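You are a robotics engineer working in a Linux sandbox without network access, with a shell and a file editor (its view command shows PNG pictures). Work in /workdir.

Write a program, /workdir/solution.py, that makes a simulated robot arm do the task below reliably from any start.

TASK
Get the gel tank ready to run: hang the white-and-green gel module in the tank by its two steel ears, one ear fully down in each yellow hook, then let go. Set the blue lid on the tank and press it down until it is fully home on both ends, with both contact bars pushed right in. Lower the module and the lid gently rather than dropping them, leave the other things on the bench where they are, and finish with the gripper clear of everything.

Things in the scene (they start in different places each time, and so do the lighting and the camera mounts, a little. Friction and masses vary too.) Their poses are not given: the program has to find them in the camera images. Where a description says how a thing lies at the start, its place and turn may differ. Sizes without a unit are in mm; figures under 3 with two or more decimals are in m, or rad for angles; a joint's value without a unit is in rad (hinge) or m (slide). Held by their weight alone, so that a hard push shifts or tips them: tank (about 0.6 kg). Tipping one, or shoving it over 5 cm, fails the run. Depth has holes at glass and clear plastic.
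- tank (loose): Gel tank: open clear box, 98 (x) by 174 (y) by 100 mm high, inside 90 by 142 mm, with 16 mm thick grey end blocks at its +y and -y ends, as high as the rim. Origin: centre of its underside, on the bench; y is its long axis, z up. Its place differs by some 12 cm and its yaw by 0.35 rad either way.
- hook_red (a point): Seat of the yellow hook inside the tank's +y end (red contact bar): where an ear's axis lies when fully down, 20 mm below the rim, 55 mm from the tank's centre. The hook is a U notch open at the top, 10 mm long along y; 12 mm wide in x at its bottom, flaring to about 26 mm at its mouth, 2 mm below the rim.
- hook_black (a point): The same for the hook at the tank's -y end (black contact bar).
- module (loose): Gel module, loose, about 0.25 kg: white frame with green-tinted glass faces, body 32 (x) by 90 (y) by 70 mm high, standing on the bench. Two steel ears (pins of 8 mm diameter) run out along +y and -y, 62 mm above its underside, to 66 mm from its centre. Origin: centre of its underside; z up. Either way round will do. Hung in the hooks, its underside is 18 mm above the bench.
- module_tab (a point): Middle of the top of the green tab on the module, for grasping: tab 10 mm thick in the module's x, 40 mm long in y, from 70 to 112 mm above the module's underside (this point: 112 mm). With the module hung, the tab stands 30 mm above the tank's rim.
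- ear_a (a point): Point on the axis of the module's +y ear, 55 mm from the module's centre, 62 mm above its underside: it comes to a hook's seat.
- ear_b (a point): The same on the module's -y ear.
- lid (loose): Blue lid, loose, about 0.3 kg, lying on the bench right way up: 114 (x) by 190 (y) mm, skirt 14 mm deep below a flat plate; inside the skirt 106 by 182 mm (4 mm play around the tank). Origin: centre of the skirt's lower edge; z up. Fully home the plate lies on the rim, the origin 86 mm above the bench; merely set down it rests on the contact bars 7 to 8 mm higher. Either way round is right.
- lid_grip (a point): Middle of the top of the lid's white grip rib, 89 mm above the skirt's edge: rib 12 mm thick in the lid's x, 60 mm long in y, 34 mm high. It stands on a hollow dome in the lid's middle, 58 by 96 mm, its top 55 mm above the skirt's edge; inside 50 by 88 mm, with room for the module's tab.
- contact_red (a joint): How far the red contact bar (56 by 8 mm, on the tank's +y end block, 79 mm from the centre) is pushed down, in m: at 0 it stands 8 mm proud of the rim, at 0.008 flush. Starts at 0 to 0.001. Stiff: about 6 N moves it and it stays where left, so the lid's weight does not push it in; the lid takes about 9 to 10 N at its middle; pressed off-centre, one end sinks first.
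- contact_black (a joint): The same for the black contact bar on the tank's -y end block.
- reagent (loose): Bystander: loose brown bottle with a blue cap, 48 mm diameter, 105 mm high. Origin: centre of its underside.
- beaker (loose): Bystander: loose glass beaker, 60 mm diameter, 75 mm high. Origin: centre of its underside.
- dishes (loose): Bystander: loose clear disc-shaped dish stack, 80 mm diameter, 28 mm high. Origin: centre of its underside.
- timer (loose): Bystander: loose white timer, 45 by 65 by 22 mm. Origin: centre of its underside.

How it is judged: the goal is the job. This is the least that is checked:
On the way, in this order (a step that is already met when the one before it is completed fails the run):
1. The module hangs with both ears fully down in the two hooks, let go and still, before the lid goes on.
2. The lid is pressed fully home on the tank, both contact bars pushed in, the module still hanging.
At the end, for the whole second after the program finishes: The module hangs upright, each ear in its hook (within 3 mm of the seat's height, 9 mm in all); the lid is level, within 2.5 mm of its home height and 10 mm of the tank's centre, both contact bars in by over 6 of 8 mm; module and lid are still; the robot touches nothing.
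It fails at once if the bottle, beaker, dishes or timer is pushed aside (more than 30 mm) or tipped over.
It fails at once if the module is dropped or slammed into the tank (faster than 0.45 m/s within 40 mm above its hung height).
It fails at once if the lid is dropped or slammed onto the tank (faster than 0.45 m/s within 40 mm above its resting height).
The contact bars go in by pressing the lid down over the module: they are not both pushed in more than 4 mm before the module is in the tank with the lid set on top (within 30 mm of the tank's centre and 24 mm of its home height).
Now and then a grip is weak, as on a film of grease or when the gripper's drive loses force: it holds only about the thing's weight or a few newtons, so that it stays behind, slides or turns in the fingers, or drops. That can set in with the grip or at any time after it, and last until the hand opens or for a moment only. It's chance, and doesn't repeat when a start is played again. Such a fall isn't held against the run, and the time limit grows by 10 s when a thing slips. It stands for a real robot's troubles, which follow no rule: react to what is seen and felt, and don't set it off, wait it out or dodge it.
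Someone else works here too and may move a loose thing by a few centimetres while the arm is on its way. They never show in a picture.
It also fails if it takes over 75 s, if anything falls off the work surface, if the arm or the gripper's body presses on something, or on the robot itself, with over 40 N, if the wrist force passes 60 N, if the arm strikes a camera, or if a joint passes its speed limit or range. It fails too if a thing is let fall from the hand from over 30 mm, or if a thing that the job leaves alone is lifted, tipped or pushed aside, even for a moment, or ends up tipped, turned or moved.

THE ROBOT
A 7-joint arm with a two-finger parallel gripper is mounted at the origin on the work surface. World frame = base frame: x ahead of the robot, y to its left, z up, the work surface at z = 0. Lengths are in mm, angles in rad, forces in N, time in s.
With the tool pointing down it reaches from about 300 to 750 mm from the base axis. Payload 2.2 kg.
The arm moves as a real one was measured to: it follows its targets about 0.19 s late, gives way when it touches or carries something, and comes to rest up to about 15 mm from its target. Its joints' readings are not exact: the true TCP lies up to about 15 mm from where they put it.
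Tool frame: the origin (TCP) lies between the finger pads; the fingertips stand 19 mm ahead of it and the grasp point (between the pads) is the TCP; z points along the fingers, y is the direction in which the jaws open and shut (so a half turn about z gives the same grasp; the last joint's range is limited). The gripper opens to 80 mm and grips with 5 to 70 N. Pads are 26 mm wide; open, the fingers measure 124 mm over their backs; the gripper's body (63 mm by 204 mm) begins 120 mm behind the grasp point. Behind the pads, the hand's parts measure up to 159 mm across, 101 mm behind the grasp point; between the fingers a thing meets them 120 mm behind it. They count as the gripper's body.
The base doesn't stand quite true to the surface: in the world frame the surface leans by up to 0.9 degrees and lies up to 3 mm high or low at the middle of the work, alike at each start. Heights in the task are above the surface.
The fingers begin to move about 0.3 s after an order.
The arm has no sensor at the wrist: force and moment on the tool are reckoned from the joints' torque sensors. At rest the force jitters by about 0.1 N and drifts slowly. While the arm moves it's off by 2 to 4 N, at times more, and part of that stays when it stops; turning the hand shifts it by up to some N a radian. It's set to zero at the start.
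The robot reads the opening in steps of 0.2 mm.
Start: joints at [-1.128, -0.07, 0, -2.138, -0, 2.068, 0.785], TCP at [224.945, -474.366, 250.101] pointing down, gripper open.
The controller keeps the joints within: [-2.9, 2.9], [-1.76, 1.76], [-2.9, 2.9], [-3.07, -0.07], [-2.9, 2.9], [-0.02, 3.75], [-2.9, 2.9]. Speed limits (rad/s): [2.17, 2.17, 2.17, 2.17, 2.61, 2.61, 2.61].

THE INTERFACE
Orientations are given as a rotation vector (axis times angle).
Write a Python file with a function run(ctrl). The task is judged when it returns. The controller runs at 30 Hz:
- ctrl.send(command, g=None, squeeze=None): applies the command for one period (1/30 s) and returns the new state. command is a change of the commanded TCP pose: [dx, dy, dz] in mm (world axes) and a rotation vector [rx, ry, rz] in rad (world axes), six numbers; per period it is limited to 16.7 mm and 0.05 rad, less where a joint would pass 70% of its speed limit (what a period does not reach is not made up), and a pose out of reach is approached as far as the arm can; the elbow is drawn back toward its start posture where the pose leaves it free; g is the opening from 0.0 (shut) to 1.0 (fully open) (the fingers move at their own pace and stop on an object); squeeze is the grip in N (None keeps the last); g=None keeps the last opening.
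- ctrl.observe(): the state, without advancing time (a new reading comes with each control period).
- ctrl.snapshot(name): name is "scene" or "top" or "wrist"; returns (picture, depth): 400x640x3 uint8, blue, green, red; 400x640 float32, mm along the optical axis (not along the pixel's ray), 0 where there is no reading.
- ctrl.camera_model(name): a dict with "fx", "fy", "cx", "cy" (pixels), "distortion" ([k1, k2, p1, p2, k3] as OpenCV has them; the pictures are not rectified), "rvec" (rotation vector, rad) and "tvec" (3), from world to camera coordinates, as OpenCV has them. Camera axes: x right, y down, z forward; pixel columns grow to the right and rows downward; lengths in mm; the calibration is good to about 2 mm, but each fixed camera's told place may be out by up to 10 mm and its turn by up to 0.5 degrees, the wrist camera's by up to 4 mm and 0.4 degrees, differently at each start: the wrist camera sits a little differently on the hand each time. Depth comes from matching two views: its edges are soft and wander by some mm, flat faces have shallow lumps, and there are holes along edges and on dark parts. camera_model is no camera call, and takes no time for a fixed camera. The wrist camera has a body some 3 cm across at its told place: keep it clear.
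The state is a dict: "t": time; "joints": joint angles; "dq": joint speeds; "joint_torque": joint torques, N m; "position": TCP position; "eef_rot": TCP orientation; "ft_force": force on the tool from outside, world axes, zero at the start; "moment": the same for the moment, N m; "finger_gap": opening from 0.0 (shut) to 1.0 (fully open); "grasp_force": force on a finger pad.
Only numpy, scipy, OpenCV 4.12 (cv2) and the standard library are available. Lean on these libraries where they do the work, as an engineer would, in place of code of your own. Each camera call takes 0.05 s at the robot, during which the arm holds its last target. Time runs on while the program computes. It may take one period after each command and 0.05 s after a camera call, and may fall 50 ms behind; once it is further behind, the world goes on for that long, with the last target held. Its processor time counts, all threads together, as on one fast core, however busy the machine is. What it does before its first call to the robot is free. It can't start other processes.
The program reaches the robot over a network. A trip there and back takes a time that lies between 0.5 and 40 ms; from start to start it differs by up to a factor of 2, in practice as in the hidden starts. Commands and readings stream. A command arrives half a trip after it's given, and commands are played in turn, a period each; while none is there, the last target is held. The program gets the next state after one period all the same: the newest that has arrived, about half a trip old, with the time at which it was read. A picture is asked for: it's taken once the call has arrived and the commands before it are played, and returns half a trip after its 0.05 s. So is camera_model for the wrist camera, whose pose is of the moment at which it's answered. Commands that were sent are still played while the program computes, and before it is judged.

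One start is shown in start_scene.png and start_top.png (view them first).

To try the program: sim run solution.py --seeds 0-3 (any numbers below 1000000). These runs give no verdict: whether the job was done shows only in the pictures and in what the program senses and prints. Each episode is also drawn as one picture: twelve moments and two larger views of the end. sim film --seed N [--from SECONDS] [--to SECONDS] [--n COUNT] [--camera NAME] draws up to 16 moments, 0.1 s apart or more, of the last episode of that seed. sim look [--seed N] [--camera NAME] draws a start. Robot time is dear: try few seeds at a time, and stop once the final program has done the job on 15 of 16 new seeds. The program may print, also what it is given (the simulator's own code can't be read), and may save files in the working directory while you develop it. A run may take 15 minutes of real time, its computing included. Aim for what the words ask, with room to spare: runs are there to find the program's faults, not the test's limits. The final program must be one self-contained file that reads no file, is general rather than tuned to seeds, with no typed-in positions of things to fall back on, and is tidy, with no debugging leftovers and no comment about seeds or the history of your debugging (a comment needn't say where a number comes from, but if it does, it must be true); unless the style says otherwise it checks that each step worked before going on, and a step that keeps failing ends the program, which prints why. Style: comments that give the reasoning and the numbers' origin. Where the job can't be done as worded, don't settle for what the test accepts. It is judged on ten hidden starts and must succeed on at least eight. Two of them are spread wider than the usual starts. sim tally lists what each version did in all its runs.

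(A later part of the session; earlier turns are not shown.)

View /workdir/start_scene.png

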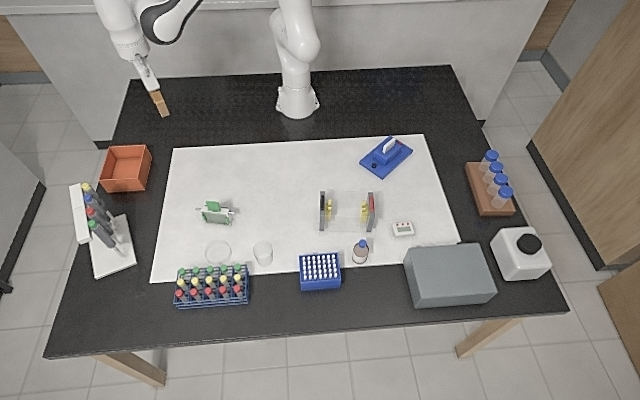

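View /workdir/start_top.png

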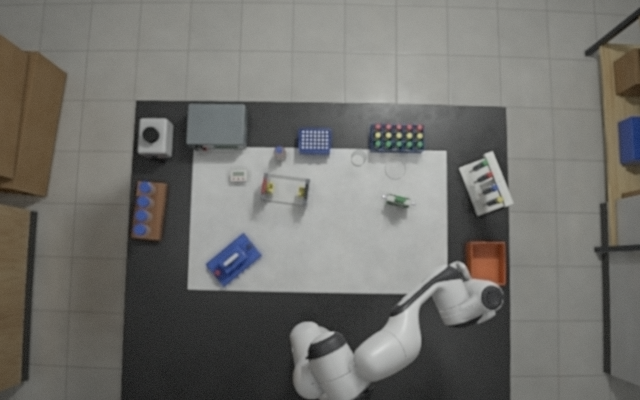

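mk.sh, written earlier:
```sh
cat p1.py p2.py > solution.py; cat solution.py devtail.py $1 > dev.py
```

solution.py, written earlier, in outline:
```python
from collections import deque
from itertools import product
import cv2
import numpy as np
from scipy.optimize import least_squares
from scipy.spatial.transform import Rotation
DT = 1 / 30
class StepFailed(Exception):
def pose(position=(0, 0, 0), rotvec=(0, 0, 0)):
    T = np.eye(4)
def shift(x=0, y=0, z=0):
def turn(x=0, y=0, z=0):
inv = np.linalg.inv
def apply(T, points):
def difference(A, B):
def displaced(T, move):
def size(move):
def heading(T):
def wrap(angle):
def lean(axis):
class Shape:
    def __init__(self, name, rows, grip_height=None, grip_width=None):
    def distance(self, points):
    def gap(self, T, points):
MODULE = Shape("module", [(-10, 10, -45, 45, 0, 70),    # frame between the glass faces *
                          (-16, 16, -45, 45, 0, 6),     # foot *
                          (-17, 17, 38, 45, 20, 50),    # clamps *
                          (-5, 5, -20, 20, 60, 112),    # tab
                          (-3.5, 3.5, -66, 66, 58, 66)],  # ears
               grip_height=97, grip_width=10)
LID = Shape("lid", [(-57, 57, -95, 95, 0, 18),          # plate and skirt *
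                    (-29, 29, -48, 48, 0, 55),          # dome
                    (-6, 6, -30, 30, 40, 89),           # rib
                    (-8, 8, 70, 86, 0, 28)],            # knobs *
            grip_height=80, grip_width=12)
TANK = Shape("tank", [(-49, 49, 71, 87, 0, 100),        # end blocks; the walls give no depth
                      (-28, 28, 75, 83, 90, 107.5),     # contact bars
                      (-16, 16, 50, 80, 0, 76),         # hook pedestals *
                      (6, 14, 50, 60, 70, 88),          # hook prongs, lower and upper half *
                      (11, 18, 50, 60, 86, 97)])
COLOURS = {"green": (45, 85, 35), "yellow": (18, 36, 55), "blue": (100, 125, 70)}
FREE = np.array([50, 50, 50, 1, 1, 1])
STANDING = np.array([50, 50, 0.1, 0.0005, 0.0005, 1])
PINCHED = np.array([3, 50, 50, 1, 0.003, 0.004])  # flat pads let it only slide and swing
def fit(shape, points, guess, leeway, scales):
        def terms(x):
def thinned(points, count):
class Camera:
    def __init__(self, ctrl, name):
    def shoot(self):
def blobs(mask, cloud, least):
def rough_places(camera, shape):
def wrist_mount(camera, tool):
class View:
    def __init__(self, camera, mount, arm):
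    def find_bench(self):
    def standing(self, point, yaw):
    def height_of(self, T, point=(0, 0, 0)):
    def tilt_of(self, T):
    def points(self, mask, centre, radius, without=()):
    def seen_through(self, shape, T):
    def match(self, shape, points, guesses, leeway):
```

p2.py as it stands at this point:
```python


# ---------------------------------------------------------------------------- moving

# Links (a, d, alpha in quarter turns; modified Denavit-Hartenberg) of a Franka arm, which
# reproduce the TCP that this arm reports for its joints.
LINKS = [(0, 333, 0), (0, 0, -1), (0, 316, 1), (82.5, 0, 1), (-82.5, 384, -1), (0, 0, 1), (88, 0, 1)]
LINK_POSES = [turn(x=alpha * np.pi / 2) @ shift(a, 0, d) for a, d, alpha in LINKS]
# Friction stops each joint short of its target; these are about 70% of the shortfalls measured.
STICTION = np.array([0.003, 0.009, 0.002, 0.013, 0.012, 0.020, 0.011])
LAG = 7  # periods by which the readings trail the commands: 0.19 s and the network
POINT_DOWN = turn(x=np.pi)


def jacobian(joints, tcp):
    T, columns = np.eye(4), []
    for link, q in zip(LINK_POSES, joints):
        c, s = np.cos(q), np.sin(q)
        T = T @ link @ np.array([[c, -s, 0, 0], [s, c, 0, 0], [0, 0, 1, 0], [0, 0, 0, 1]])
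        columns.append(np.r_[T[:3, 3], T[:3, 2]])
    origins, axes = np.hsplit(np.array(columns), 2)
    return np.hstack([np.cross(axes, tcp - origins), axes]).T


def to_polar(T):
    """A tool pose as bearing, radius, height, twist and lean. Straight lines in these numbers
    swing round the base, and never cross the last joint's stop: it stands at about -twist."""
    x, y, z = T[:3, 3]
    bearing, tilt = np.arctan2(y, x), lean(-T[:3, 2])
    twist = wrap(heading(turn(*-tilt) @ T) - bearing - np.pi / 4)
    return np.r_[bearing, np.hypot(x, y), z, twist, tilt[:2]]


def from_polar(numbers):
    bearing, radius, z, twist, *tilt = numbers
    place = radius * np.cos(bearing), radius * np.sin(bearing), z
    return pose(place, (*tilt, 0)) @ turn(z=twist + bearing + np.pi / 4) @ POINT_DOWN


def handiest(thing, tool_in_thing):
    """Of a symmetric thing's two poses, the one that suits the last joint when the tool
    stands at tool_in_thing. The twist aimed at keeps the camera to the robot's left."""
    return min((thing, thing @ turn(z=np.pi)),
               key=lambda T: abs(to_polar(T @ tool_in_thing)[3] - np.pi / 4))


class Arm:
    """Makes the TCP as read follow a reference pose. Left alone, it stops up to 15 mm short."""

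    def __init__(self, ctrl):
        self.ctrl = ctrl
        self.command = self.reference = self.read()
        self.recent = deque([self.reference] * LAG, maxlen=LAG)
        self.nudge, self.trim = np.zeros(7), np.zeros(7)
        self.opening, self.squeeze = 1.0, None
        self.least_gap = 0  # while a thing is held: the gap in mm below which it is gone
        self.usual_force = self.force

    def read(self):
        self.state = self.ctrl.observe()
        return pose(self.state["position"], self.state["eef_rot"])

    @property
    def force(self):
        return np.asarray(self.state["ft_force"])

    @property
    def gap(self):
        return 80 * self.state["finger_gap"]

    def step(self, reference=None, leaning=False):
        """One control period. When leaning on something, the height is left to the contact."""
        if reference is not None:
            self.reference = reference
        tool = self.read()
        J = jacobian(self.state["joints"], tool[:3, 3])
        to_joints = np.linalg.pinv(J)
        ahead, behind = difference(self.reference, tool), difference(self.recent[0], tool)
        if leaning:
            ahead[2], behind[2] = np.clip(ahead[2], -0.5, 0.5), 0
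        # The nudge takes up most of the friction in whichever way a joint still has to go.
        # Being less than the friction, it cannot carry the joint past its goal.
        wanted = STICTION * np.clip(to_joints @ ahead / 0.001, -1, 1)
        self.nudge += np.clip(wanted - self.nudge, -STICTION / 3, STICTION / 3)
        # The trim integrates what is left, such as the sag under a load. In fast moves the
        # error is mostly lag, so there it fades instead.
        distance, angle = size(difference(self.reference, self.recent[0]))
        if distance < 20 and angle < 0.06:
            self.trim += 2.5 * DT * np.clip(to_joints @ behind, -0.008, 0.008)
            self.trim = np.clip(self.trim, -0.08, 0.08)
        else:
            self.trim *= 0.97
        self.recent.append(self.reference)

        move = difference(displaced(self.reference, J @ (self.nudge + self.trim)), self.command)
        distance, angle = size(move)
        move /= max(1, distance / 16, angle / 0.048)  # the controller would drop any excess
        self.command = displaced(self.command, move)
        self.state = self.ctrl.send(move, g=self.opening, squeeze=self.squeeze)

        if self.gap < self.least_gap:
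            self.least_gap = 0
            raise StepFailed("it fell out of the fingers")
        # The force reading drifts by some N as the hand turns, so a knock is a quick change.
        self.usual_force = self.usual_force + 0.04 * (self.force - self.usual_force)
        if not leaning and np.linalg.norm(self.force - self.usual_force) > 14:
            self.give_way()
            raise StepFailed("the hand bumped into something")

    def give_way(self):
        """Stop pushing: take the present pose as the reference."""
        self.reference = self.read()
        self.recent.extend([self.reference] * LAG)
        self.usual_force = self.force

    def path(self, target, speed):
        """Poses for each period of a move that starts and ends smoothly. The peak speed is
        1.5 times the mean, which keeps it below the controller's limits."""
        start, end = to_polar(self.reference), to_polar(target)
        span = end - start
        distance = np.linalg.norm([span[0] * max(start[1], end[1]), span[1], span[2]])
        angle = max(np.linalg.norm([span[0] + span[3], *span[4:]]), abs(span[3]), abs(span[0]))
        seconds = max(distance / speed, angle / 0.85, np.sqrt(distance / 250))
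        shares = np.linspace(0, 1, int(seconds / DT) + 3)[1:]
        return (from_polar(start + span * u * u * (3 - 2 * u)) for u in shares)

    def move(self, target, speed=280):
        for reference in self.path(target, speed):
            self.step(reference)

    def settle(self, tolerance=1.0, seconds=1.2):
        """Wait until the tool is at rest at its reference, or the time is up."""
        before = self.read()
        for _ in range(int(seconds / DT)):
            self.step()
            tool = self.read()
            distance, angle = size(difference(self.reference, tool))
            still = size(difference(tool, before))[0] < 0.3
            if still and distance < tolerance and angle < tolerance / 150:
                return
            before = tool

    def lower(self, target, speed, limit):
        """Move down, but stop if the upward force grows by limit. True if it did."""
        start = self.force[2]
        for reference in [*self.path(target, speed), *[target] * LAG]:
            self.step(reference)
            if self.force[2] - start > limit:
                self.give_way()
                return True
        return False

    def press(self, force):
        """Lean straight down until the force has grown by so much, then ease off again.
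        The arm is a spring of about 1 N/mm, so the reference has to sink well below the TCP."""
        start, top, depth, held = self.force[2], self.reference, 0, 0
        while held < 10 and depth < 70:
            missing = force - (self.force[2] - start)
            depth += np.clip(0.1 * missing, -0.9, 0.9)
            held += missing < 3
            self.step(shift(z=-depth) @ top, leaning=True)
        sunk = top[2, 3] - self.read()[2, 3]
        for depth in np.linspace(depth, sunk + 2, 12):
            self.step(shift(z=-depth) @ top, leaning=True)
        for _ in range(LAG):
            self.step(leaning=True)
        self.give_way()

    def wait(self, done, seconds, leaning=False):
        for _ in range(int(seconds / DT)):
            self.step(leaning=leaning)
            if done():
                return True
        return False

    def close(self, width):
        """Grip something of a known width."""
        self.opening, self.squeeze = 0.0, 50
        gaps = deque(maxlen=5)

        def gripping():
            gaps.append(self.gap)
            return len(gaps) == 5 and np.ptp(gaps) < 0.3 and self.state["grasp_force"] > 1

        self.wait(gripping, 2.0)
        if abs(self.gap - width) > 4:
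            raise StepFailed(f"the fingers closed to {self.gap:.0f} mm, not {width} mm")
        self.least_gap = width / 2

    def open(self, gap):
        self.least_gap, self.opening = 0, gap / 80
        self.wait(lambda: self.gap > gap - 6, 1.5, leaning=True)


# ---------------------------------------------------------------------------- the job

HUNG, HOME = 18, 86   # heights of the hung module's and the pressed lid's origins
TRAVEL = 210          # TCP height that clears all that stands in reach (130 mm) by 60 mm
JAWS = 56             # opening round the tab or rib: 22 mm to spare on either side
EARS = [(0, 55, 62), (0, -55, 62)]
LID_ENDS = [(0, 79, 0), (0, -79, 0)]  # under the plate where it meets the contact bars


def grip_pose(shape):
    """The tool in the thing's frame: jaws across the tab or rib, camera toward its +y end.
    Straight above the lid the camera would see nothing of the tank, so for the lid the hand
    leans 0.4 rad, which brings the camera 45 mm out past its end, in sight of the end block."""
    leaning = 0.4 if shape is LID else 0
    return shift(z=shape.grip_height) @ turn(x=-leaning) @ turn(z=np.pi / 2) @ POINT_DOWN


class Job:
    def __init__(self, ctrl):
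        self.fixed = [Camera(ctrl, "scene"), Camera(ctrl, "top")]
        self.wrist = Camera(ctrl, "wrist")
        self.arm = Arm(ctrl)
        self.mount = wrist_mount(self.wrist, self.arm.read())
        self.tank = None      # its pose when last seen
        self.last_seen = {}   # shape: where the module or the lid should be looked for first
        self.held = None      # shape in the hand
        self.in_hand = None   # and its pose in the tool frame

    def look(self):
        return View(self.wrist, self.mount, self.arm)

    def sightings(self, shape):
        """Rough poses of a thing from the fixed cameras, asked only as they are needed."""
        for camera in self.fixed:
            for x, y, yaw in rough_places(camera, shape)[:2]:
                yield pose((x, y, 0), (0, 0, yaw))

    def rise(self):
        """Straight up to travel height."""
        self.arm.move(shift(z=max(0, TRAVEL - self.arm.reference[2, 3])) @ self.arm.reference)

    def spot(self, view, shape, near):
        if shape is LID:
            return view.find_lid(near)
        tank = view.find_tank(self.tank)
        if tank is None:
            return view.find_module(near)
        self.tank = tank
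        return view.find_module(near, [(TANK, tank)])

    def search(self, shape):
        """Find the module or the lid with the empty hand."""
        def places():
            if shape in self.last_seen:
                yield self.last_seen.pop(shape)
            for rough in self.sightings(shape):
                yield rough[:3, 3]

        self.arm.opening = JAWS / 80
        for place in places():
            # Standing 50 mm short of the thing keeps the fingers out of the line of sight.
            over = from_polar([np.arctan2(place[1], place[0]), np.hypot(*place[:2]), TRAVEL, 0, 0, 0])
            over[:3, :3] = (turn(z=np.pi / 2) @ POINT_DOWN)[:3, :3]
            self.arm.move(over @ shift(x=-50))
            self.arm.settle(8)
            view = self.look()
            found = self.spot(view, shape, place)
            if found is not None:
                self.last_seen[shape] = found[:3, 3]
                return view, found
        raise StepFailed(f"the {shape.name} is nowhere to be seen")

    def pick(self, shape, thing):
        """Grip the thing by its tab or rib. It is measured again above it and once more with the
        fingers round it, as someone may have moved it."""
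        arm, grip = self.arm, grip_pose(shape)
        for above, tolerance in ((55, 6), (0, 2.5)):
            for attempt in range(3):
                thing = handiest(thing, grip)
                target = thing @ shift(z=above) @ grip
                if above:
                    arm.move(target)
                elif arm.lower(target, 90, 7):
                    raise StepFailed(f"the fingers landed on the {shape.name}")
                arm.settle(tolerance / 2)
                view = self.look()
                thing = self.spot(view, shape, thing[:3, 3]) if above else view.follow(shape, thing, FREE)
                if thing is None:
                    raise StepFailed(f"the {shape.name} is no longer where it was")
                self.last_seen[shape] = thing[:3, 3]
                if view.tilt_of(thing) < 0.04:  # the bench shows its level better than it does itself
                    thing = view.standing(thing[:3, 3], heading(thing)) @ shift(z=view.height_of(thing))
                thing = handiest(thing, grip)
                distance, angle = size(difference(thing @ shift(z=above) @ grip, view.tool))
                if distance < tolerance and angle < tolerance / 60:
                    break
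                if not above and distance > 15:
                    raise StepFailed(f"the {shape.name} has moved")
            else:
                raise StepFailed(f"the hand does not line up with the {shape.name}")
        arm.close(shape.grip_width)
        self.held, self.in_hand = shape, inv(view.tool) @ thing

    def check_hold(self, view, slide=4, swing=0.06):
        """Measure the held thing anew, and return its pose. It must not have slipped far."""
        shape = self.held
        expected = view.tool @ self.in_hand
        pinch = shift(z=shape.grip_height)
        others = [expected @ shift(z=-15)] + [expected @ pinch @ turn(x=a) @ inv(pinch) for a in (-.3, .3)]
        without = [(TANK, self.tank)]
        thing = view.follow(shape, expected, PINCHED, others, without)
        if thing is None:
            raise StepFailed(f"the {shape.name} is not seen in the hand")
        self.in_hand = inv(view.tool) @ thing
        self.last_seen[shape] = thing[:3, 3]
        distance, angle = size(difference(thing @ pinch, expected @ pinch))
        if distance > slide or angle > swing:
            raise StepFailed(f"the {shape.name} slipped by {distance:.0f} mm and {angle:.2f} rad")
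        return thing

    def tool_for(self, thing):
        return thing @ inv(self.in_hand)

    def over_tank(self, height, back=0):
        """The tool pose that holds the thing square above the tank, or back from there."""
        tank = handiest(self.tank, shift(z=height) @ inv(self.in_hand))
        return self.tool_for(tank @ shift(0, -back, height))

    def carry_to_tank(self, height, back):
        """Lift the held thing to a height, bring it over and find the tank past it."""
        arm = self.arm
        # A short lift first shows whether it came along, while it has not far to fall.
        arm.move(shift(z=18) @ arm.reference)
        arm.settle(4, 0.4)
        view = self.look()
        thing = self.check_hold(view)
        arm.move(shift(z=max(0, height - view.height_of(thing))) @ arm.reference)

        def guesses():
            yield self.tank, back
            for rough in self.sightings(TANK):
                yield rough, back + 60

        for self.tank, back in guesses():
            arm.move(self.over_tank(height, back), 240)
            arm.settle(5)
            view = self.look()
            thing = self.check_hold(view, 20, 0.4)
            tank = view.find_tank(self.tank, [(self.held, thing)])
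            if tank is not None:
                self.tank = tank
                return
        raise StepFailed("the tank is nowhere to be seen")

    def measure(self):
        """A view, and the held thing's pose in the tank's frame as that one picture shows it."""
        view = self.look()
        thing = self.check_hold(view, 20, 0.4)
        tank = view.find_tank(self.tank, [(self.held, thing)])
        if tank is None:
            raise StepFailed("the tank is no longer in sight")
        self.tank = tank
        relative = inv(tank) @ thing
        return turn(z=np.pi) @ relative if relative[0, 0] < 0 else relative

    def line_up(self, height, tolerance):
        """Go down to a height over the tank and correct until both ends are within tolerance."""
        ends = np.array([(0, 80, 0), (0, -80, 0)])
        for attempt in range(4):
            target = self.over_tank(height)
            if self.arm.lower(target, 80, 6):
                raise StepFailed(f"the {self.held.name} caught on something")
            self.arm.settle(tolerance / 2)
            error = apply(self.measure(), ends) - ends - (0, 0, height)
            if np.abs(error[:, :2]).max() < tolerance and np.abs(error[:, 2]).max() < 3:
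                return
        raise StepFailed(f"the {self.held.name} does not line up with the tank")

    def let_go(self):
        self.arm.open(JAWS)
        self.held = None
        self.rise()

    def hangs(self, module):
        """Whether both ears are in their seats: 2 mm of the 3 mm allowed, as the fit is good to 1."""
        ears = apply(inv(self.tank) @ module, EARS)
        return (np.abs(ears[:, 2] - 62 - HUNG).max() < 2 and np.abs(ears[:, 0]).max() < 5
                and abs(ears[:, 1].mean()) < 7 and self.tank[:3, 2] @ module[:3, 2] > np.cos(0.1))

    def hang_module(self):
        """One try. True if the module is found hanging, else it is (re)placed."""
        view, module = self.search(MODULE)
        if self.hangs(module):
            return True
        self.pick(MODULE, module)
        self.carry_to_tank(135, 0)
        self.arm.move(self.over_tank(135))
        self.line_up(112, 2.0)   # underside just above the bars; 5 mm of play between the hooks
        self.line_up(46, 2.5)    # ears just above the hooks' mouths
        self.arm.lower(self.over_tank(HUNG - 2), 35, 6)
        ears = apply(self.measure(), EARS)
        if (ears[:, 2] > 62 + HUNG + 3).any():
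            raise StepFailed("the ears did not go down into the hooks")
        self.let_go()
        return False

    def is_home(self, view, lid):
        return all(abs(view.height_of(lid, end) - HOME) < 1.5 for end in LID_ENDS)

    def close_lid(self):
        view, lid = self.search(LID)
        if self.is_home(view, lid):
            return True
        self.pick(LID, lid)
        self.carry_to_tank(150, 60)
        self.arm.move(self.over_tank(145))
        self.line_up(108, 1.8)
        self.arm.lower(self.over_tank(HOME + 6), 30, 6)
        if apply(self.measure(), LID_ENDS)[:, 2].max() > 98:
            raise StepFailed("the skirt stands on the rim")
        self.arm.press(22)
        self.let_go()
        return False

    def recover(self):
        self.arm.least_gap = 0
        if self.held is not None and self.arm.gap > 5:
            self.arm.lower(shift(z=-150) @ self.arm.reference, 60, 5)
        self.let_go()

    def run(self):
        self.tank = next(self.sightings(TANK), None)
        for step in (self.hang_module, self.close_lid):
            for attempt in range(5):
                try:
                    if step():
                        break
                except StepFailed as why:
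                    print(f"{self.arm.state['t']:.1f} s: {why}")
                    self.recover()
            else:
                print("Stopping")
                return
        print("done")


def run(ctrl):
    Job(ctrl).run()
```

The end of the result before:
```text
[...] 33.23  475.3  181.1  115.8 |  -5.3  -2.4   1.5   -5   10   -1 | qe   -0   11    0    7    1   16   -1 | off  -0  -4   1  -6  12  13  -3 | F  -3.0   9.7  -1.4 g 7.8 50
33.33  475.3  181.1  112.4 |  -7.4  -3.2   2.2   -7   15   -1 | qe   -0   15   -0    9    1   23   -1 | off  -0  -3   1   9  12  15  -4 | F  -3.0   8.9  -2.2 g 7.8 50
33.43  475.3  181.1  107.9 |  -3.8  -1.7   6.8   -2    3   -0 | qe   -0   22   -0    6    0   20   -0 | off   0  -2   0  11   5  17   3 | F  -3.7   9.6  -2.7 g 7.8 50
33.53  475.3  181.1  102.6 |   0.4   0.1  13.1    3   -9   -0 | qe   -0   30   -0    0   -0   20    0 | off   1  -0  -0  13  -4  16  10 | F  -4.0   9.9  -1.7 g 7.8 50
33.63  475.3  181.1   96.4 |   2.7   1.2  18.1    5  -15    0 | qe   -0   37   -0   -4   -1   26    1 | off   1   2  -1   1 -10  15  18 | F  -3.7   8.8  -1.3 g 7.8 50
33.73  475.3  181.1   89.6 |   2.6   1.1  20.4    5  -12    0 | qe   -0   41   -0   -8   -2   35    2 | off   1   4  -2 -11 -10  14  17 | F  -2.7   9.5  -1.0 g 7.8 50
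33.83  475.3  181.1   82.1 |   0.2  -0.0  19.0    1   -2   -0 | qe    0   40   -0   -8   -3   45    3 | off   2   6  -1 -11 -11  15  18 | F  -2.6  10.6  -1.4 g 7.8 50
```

```bash
cd /workdir; cat > idn.py <<'E'
import pickle
from solution import *
np.set_printoptions(suppress=True,linewidth=220,precision=3)
l1,_=pickle.load(open('d/ex_474.pkl','rb'));l1=[(pose(p,r),s) for p,r,s in l1]
l2=pickle.load(open('d/run_9983.pkl','rb'))[0];l2=[(c,s) for _,c,_,s in l2]
def prep(l,dl):
    t=np.array([s['t'] for _,s in l]);dq=np.array([s['dq'] for _,s in l]);ddq=np.gradient(dq,t+np.arange(len(t))*1e-6,axis=0);o=[]
    for i in range(130,len(l)-2):
        if t[i+1]-t[i-5]>6.5/30:continue
        s=l[i][1];T=pose(s['position'],s['eef_rot']);J=jacobian(s['joints'],T[:3,3]);e=np.linalg.pinv(J)@difference(l[i-dl][0],T)
        Jf=jacobian(s['joints'],apply(T,(0,0,-186.3)));Jf[:3]/=1000
        o.append((e,dq[i],ddq[i],Jf,s['joints']))
    return o
for dl in(0,1,2,3):
    D=prep(l1,dl)+prep(l2,dl);e,dq,ddq,Jf,q=[np.array(x) for x in zip(*D)]
    print('delay',dl)
    At=np.einsum('nki,nkj->nij',Jf[:,:3],Jf[:,:3]);Ar=np.einsum('nki,nkj->nij',Jf[:,3:],Jf[:,3:]);mv=lambda A,v:np.einsum('nij,nj->ni',A,v)
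    Kq=[40,30,50,25,35,25,10]
    for j in(1,3,5,6,4,0):
        k=abs(dq[:,j])>0.012
        cols=[-mv(At,e)[:,j],-mv(Ar,e)[:,j],dq[:,j],mv(At,dq)[:,j],mv(Ar,dq)[:,j],np.sign(dq[:,j]),np.ones(len(e)),ddq[:,j],mv(At,ddq)[:,j]]
        X=np.array(cols).T[k];y=Kq[j]*e[k,j];c=np.linalg.lstsq(X,y,rcond=None)[0];print(j+1,k.sum(),c,np.std(X@c-y).round(3),y.std().round(2))
    K=np.diag(Kq)+400*At+15*Ar;tau=mv(K,e)
    for kx in(400,750):
      K=np.diag(Kq)+kx*At+15*Ar;tau=mv(K,e);o=[]
      for j in range(7):
        k=abs(dq[:,j])>0.012
        X=np.array([dq[:,j],mv(At,dq)[:,j],mv(Ar,dq)[:,j],np.sign(dq[:,j]),np.ones(len(e)),ddq[:,j],mv(At,ddq)[:,j]]).T[k];c=np.linalg.lstsq(X,tau[k,j],rcond=None)[0]
        if dl==1:print('  kx',kx,j+1,c,np.std(X@c-tau[k,j]).round(3))
E
python3 idn.py
```

```text
delay 0
2 815 [-59.664  -1.87    8.064 -20.782  -0.531   0.381  -0.218   0.778  -1.33 ] 0.195 1.42
4 825 [-60.426   2.151   7.604 -23.961  -1.077   0.376  -0.114   0.774  -2.058] 0.232 1.29
6 713 [312.175 -14.426   5.037  66.304  -4.371   0.325  -0.072   0.197  -0.24 ] 0.139 1.24
7 635 [ 0.     0.543  1.89   0.     0.311  0.207  0.008  0.181 -0.   ] 0.079 0.61
5 290 [639.387 -15.118   2.872 105.818  -3.114   0.726   0.136   0.08   -0.566] 0.134 0.95
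1 655 [-78.891  -1.524   0.021  -1.617   0.268   0.038  -0.016  -0.004  -0.298] 0.088 0.75
delay 1
2 815 [-37.398  -1.651   7.312 -15.096  -0.833   0.402  -0.212   0.622  -0.51 ] 0.162 1.29
4 825 [-35.552   4.631   6.921 -18.427  -0.679   0.378  -0.125   0.606  -1.023] 0.2 1.18
6 713 [314.242 -10.311   4.286  56.957  -3.058   0.389  -0.086   0.159   0.645] 0.107 1.14
7 635 [-0.     7.583  1.665  0.     1.509  0.28   0.01   0.155 -0.   ] 0.056 0.54
5 290 [548.532 -15.147   2.777  78.08   -2.702   0.713   0.125   0.038  -1.611] 0.118 0.92
1 655 [-89.265  -1.866  -0.032  -2.809   0.202   0.028  -0.011  -0.015  -0.404] 0.086 0.64
  kx 400 1 [ 3.04  66.765  3.319  0.399 -0.236 -0.125  7.532] 0.349
  kx 400 2 [ 8.129 54.995 -2.067  1.134 -0.301  0.916  8.582] 0.488
  kx 400 3 [-3.154 77.994 -0.482  0.109  0.031  0.418  6.859] 0.497
  kx 400 4 [ 7.445 51.585 -2.569  0.816 -0.328  0.557  7.443] 0.48
  kx 400 5 [ 1.457 55.484  1.715  0.959  0.191  0.057  0.469] 0.151
  kx 400 6 [ 3.27  52.496  0.986  0.727 -0.161  0.236  8.093] 0.177
  kx 400 7 [ 1.724 -0.     2.673  0.361  0.01   0.185  0.   ] 0.063
  kx 750 1 [  5.099 117.571   3.484   0.744  -0.398  -0.295  13.369] 0.598
  kx 750 2 [  7.741 116.631  -5.72    1.729  -0.406   1.274  14.795] 0.828
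  kx 750 3 [ -6.896 140.192  -1.604   0.16   -0.011   0.722  12.09 ] 0.831
  kx 750 4 [  8.17  108.408  -5.788   1.205  -0.455   0.538  13.645] 0.797
  kx 750 5 [  1.334 114.633   1.586   0.954   0.195   0.041   5.82 ] 0.15
  kx 750 6 [  4.676 148.308  -1.287   0.668  -0.209   0.243  14.478] 0.242
  kx 750 7 [ 1.724 -0.     2.673  0.361  0.01   0.185  0.   ] 0.063
delay 2
2 815 [ 2.501 -0.89   6.639 -8.229 -0.746  0.445 -0.212  0.494  0.31 ] 0.134 1.16
4 825 [18.386  8.063  6.105 -9.973  0.208  0.418 -0.148  0.417  0.122] 0.163 1.06
6 713 [321.811  -4.824   3.373  45.934  -1.518   0.476  -0.103   0.112   1.136] 0.075 1.03
7 635 [-0.    13.817  1.426  0.     2.181  0.338  0.01   0.098 -0.   ] 0.035 0.48
5 290 [343.135 -15.545   2.56   38.607  -2.319   0.698   0.111  -0.006  -3.132] 0.108 0.9
1 655 [-106.445   -2.57    -0.056   -4.25     0.108    0.011   -0.007   -0.031   -0.508] 0.084 0.54
delay 3
2 815 [17.443 -1.178  5.901 -6.186 -0.517  0.441 -0.209  0.355  0.474] 0.117 1.03
4 825 [31.107  9.729  5.246 -8.749  0.996  0.414 -0.148  0.252  0.171] 0.135 0.93
6 713 [318.189  -2.514   2.496  32.988  -0.637   0.512  -0.109   0.042   0.269] 0.058 0.92
7 635 [-0.    16.015  1.142  0.     2.003  0.353  0.01   0.024 -0.   ] 0.027 0.41
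5 290 [275.636 -12.354   1.943  25.188  -1.564   0.714   0.11   -0.074  -2.381] 0.102 0.87
1 655 [-111.819   -2.613    0.008   -3.701    0.142    0.      -0.007   -0.044   -0.407] 0.082 0.44
```

```bash
cd /workdir; cat > plant.py <<'E'
import pickle
from solution import *
np.set_printoptions(suppress=True,linewidth=220,precision=3)
MASS=[4.97,0.65,3.23,3.59,1.23,1.67,1.9]
COM=[(0,0,-48),(0,-29,3),(28,39,-67),(-53,104,27),(-12,41,-38),(60,-14,-11),(0,0,120)]
INER=[.01,.015,.03,.027,.025,.004,.008]
def frames(q):
    T=np.eye(4);o=[]
    for L,a in zip(LINK_POSES,q):
        c,s=np.cos(a),np.sin(a);T=T@L@np.array([[c,-s,0,0],[s,c,0,0],[0,0,1,0],[0,0,0,1]]);o.append(T)
    return o
TCP=shift(z=293.3)@turn(z=-np.pi/4)
def dyn(q):
    F=frames(q);O=np.array([T[:3,3] for T in F])/1000;Z=np.array([T[:3,2] for T in F]);M=np.zeros((7,7))
    for i in range(7):
        c=apply(F[i],COM[i])/1000;Jv=np.cross(Z,c-O);Jv[i+1:]=0;Jw=Z.copy();Jw[i+1:]=0;M+=MASS[i]*Jv@Jv.T+INER[i]*Jw@Jw.T
    Jv=np.cross(Z,apply(F[6],(0,0,107))/1000-O)
    return M,Jv@Jv.T,Z@Z.T
KQ=np.array([40,30,50,25,35,25,10.]);DQ=np.array([4,6,5,5,3,2,1.])
def advance(q,v,qc,M,K,D,Fc,bias,h):
    # batched implicit step with Coulomb friction
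    A=M+h*D+h*h*K;b=np.einsum('...ij,...j->...i',M,v)+h*(np.einsum('...ij,...j->...i',K,qc-q)+bias)
    v=v.copy()
    for _ in range(6):
        for j in range(7):
            r=b[...,j]-(A[...,j,:]*v).sum(-1)+A[...,j,j]*v[...,j]
            v[...,j]=np.sign(r)*np.maximum(abs(r)-h*Fc[...,j],0)/A[...,j,j]
    return q+h*v,v
if __name__=='__main__':
    l1,_=pickle.load(open('d/ex_474.pkl','rb'));l1=[(pose(p,r),s) for p,r,s in l1][170:]
    l2=pickle.load(open('d/run_9983.pkl','rb'))[0];l2=[(c,s) for _,c,_,s in l2][120:480]
    data=[]
    for l in(l1,l2):
        t=np.array([s['t'] for _,s in l]);Q=np.array([s['joints'] for _,s in l]);QC=[]
        for c,s in l:
            q=s['joints'].copy()
            for _ in range(3):
                T=frames(q)[6]@TCP;q=q+np.linalg.pinv(jacobian(q,T[:3,3]))@difference(c,T)
            QC.append(q)
        data.append((t,Q,np.array(QC),[dyn(q) for q in Q],[jacobian(s['joints'],s['position']) for _,s in l]))
    def sim(P):
        out=[]
        for t,Q,QC,DY,JJ in data:
            q=np.tile(Q[0],(len(P),1));v=q*0;h=1/60;now=t[0];c=lambda i:P[:,i,None,None]
            for i in range(1,len(t)):
                M,At,Ar=DY[i];K=np.diag(KQ)+c(0)*At+c(1)*Ar;D=c(2)*np.diag(DQ)+c(3)*At+c(4)*Ar;MM=M+c(5)*np.eye(7)
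                n=max(1,round((t[i]-now)/h));hh=(t[i]-now)/n
                for k in range(n):
                    now+=hh
                    if hh<=0:break
                    qc=np.stack([np.interp(now-P[:,6],t,QC[:,j]) for j in range(7)],1)
                    q,v=advance(q,v,qc,MM,K,D,P[:,7:14],P[:,14:21],hh)
                out.append((q-Q[i])@JJ[i].T*[1,1,1,300,300,300])
        return np.concatenate(out,1)
    x=np.array([400,15,1,37,2,.1,.06,.5,1,.5,.8,.8,.6,.35,0,.2,0,.2,-.1,.1,0]);st=np.array([20,1,.05,2,.2,.02,.005]+[.03]*14)
    for it in range(7):
        r=sim(np.vstack([x,x+np.diag(st)]));Jm=(r[1:]-r[0]).T;print(it,r[0].reshape(-1,6).std(0),x,flush=True)
        x=x+st*np.linalg.solve(Jm.T@Jm+np.eye(21)*8,-Jm.T@r[0])
E
OMP_NUM_THREADS=1 python3 plant.py
```

```text
0 [2.057 2.906 1.982 0.747 1.366 0.709] [400.    15.     1.    37.     2.     0.1    0.06   0.5    1.     0.5    0.8    0.8    0.6    0.35   0.     0.2    0.     0.2   -0.1    0.1    0.  ]
1 [0.602 0.99  0.947 0.566 0.338 0.257] [406.896  13.563   1.092  38.583   1.887   0.064   0.095   0.607   1.034   0.394   0.783   0.821   0.738   0.335  -0.024   0.214   0.056   0.245  -0.052   0.171  -0.037]
2 [0.495 0.895 0.869 0.556 0.277 0.237] [428.176  13.94    1.081  37.539   1.677   0.047   0.103   0.673   1.068   0.33    0.785   0.831   0.746   0.336  -0.047   0.219   0.102   0.266  -0.044   0.179  -0.043]
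3 [0.484 0.847 0.849 0.544 0.28  0.247] [433.767  14.026   1.069  37.066   1.606   0.037   0.106   0.717   1.093   0.294   0.792   0.836   0.746   0.337  -0.07    0.222   0.145   0.276  -0.045   0.18   -0.044]
4 [0.482 0.82  0.84  0.531 0.284 0.254] [437.14   14.031   1.059  36.917   1.582   0.033   0.107   0.748   1.11    0.273   0.801   0.839   0.745   0.338  -0.091   0.224   0.186   0.282  -0.049   0.18   -0.044]
5 [0.481 0.804 0.835 0.519 0.287 0.258] [439.946  14.015   1.053  36.898   1.573   0.03    0.107   0.77    1.124   0.263   0.809   0.84    0.744   0.338  -0.111   0.226   0.224   0.285  -0.053   0.18   -0.044]
6 [0.48  0.794 0.832 0.507 0.29  0.26 ] [442.02   13.989   1.048  36.913   1.568   0.029   0.108   0.786   1.133   0.259   0.815   0.841   0.744   0.338  -0.13    0.227   0.259   0.287  -0.058   0.18   -0.043]
```

```bash
cd /workdir; python3 - <<'E'
s=open('p2.py').read()
a=s.index('# Friction stops each joint');b=s.index('POINT_DOWN =')
s=s[:a]+'''# The arm acts like springs and dampers at its joints and at its flange, with dry friction in the
# joints. These values (SI units) make such a model follow logged moves to within 1 mm.
JOINT_SPRING = np.array([40, 30, 50, 25, 35, 25, 10])
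JOINT_DAMPER = np.array([4, 6, 5, 5, 3, 2, 1])
FLANGE_SPRING = np.repeat([440, 14], 3)
FLANGE_DAMPER = np.repeat([37, 1.6], 3)
FRICTION = np.array([0.5, 1.1, 0.5, 0.8, 0.8, 0.75, 0.34])
FLANGE = (0, 0, -186)  # in the tool frame
TO_SI = np.repeat([0.001, 1], 3)
PAR=dict(al=.7,eps=.0015,ki=2.0,pred=.12,t0=.12,clip=.006,LAG=7,rate=.4,kn=0)
LAG = 7  # periods by which the readings trail the commands: 0.19 s and the network
'''+s[b:]
s=s.replace('''def jacobian(joints, tcp):
''','''def jacobians(joints, *points):
    """The arm's Jacobian for each of some points on the hand, in SI units."""
''').replace('''    return np.hstack([np.cross(axes, tcp - origins), axes]).T
''','''    return [np.hstack([np.cross(axes, point - origins) / 1000, axes]).T for point in points]
''')
a=s.index('        if reference is not None:');b=s.index('        distance, angle = size(move)')
s=s[:a]+'''        if reference is not None:
            self.reference = reference
        tool = self.read()
        J, Jf = jacobians(self.state["joints"], tool[:3, 3], apply(tool, FLANGE))
        spring = np.diag(JOINT_SPRING) + Jf.T * FLANGE_SPRING @ Jf
        damper = np.diag(JOINT_DAMPER) + Jf.T * FLANGE_DAMPER @ Jf
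        to_joints = np.linalg.pinv(J) * TO_SI
        ahead, behind = difference(self.reference, tool), difference(self.recent[0], tool)
        ahead -= PAR['pred'] * J @ self.state["dq"] / TO_SI
        if leaning:
            ahead[2], behind[2] = np.clip(ahead[2], -0.5, 0.5), 0
        # The nudge takes up most of the friction in whichever way a joint still has to go.
        # Being less than the friction, it cannot carry the joint past its goal.
        wanted = PAR['al'] * FRICTION * np.clip(to_joints @ ahead / PAR['eps'], -1, 1)
        self.nudge += PAR['rate'] * (wanted - self.nudge)
        # The trim integrates what is left, such as the sag under a load. In fast moves the
        # error is mostly lag, so there it fades instead.
        distance, angle = size(difference(self.reference, self.recent[0]))
        if distance < 8 and angle < 0.03:
            self.trim += PAR['ki'] * DT * (spring @ np.clip(to_joints @ behind, -PAR['clip'], PAR['clip']))
        else:
            self.trim *= 0.97
        speeds = to_joints @ difference(self.reference, self.recent[-1]) / DT
        self.recent.append(self.reference)
        torque = self.nudge + self.trim + (damper - PAR['t0'] * spring) @ speeds + J[2] * self.load
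        offset = J @ np.linalg.solve(spring, torque) / TO_SI

        move = difference(displaced(self.reference, offset), self.command)
'''+s[b:]
s=s.replace("        self.usual_force = self.force\n\n    def read","        self.load = 0       # upward force that the hand is to exert\n        self.usual_force = self.force\n\n    def read")
open('p2.py','w').write(s)
for f in('plant.py','lg.py'):
    t=open(f).read().replace('from solution import *','''from solution import *
def jacobian(q,p):return jacobians(q,p)[0]/TO_SI[:,None]''');open(f,'w').write(t)
E
sh mk.sh; cat > mock.py <<'E'
from plant import *
import solution
class Mock:
    def __init__(s,fs=1,delay=3,seed=0):
        rg=np.random.default_rng(seed)
        s.q=np.array([.2,.0,.1,-2.2,0,2.2,-.6]);s.v=s.q*0;s.qc=s.q.copy();s.buf=deque([s.qc]*delay);s.t=0
        s.Fc=np.array([.6,1.1,.4,.8,.84,.74,.34])*fs*rg.uniform(.85,1.15,7);s.bias=np.array([0,.23,0,.28,-.05,.18,-.04]);s.cmd=frames(s.q)[6]@TCP;s.mk();s.trace=[]
    def mk(s):
        T=frames(s.q)[6]@TCP;s.T=T;s.s=dict(t=s.t,joints=s.q,dq=s.v+np.random.randn(7)*.001,position=T[:3,3],eef_rot=Rotation.from_matrix(T[:3,:3]).as_rotvec(),ft_force=np.zeros(3),finger_gap=1,grasp_force=0)
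    def observe(s):return s.s
    def send(s,c,g=None,squeeze=None):
        s.cmd=displaced(s.cmd,c)
        for _ in range(2):
            T=frames(s.qc)[6]@TCP;s.qc=s.qc+np.linalg.pinv(jacobian(s.qc,T[:3,3]))@difference(s.cmd,T)
        s.buf.append(s.qc);qc=s.buf.popleft();M,At,Ar=dyn(s.q);K=np.diag(KQ)+440*At+14*Ar;D=1.05*np.diag(DQ)+37*At+1.6*Ar
        for _ in range(2):s.q,s.v=advance(s.q,s.v,qc,M+.03*np.eye(7),K,D,s.Fc,s.bias,1/60)
        s.t+=DT;s.mk();s.trace.append(s.T);return s.s
def trial(a):
    par,fs,delay,seed=a;PAR.update(par)
    m=Mock(fs,delay,seed);arm=Arm(m);E=[];lat=[]
    D=lambda x,y,z,psi=1.57:pose((x,y,z),(0,0,psi))@POINT_DOWN
    for T,sp in((D(480,180,155,1.3),280),(D(480,180,100,1.3),90),(D(480,180,230,1.3),280),(D(600,20,230,1.8),240),(D(590,25,210,1.75),80),(D(592,23,210,1.76),80),(D(592,23,145,1.76),80),(D(592,23,115,1.76),35),(D(450,-300,150,1.2),280)):
        n=len(m.trace);arm.move(T,sp);e=[]
        for i in range(45):
            arm.step();d,an=size(difference(T,m.T));e.append(max(d,an*150))
        if sp in(90,35):lat.append(max(np.linalg.norm((X-T)[:2,3]) for X in m.trace[n:]))
        E.append(e)
    E=np.array(E);return np.r_[E[:,9].mean(),E[:,15].mean(),E[:,24].mean(),E[:,30:].mean(),E[:,30:].max(),lat]
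if __name__=='__main__':
    from multiprocessing import Pool
    import sys
    base=dict(PAR)
    with Pool(4) as p:
        for ch in eval(sys.argv[1]):
            r=np.array(p.map(trial,[({**base,**ch},*c) for c in((1,3,0),(.7,4,1),(1.3,3,2),(1,4,3))]));print(ch,r.mean(0).round(2),'late',r[:,3].round(2),flush=True)
E
OMP_NUM_THREADS=1 python3 mock.py "[{},dict(al=0),dict(al=.5),dict(al=.9),dict(ki=1),dict(ki=3),dict(pred=0),dict(pred=.2),dict(eps=.0007),dict(eps=.003),dict(t0=.08),dict(t0=.16),dict(rate=.8),dict(clip=.003)]"
```

```text
{} [3.05 1.82 1.43 1.02 2.54 1.96 0.84] late [0.9  0.71 1.54 0.92]
{'al': 0} [5.02 4.4  3.88 3.24 7.39 3.82 1.4 ] late [3.35 2.2  4.22 3.19]
{'al': 0.5} [3.54 2.51 1.99 1.46 3.78 2.23 1.01] late [1.35 0.95 2.3  1.23]
{'al': 0.9} [2.67 1.26 1.01 0.69 1.71 1.79 0.78] late [0.59 0.53 0.99 0.65]
{'ki': 1} [2.95 1.89 1.62 1.38 3.18 1.75 0.77] late [1.3  0.8  2.24 1.2 ]
{'ki': 3} [3.12 1.79 1.41 0.84 2.39 2.08 1.15] late [0.53 0.7  1.33 0.8 ]
{'pred': 0} [3.4  2.14 1.7  0.99 2.28 1.41 1.23] late [0.89 0.67 1.56 0.82]
{'pred': 0.2} [3.43 2.1  1.48 1.09 3.57 3.06 2.06] late [1.08 0.61 1.69 1.  ]
{'eps': 0.0007} [3.01 1.79 1.37 0.92 2.42 1.79 0.72] late [0.81 0.56 1.47 0.85]
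{'eps': 0.003} [3.16 1.97 1.49 1.1  2.53 2.03 0.88] late [1.02 0.73 1.58 1.06]
{'t0': 0.08} [2.8  1.73 1.44 1.01 2.33 1.87 0.76] late [0.89 0.71 1.53 0.91]
{'t0': 0.16} [3.42 2.1  1.43 1.01 2.6  2.16 0.79] late [0.9  0.66 1.51 0.98]
{'rate': 0.8} [2.88 1.67 1.36 0.98 2.52 1.67 0.85] late [0.85 0.67 1.47 0.94]
{'clip': 0.003} [3.01 1.92 1.59 1.35 3.14 1.93 0.85] late [1.31 0.67 2.25 1.16]
```

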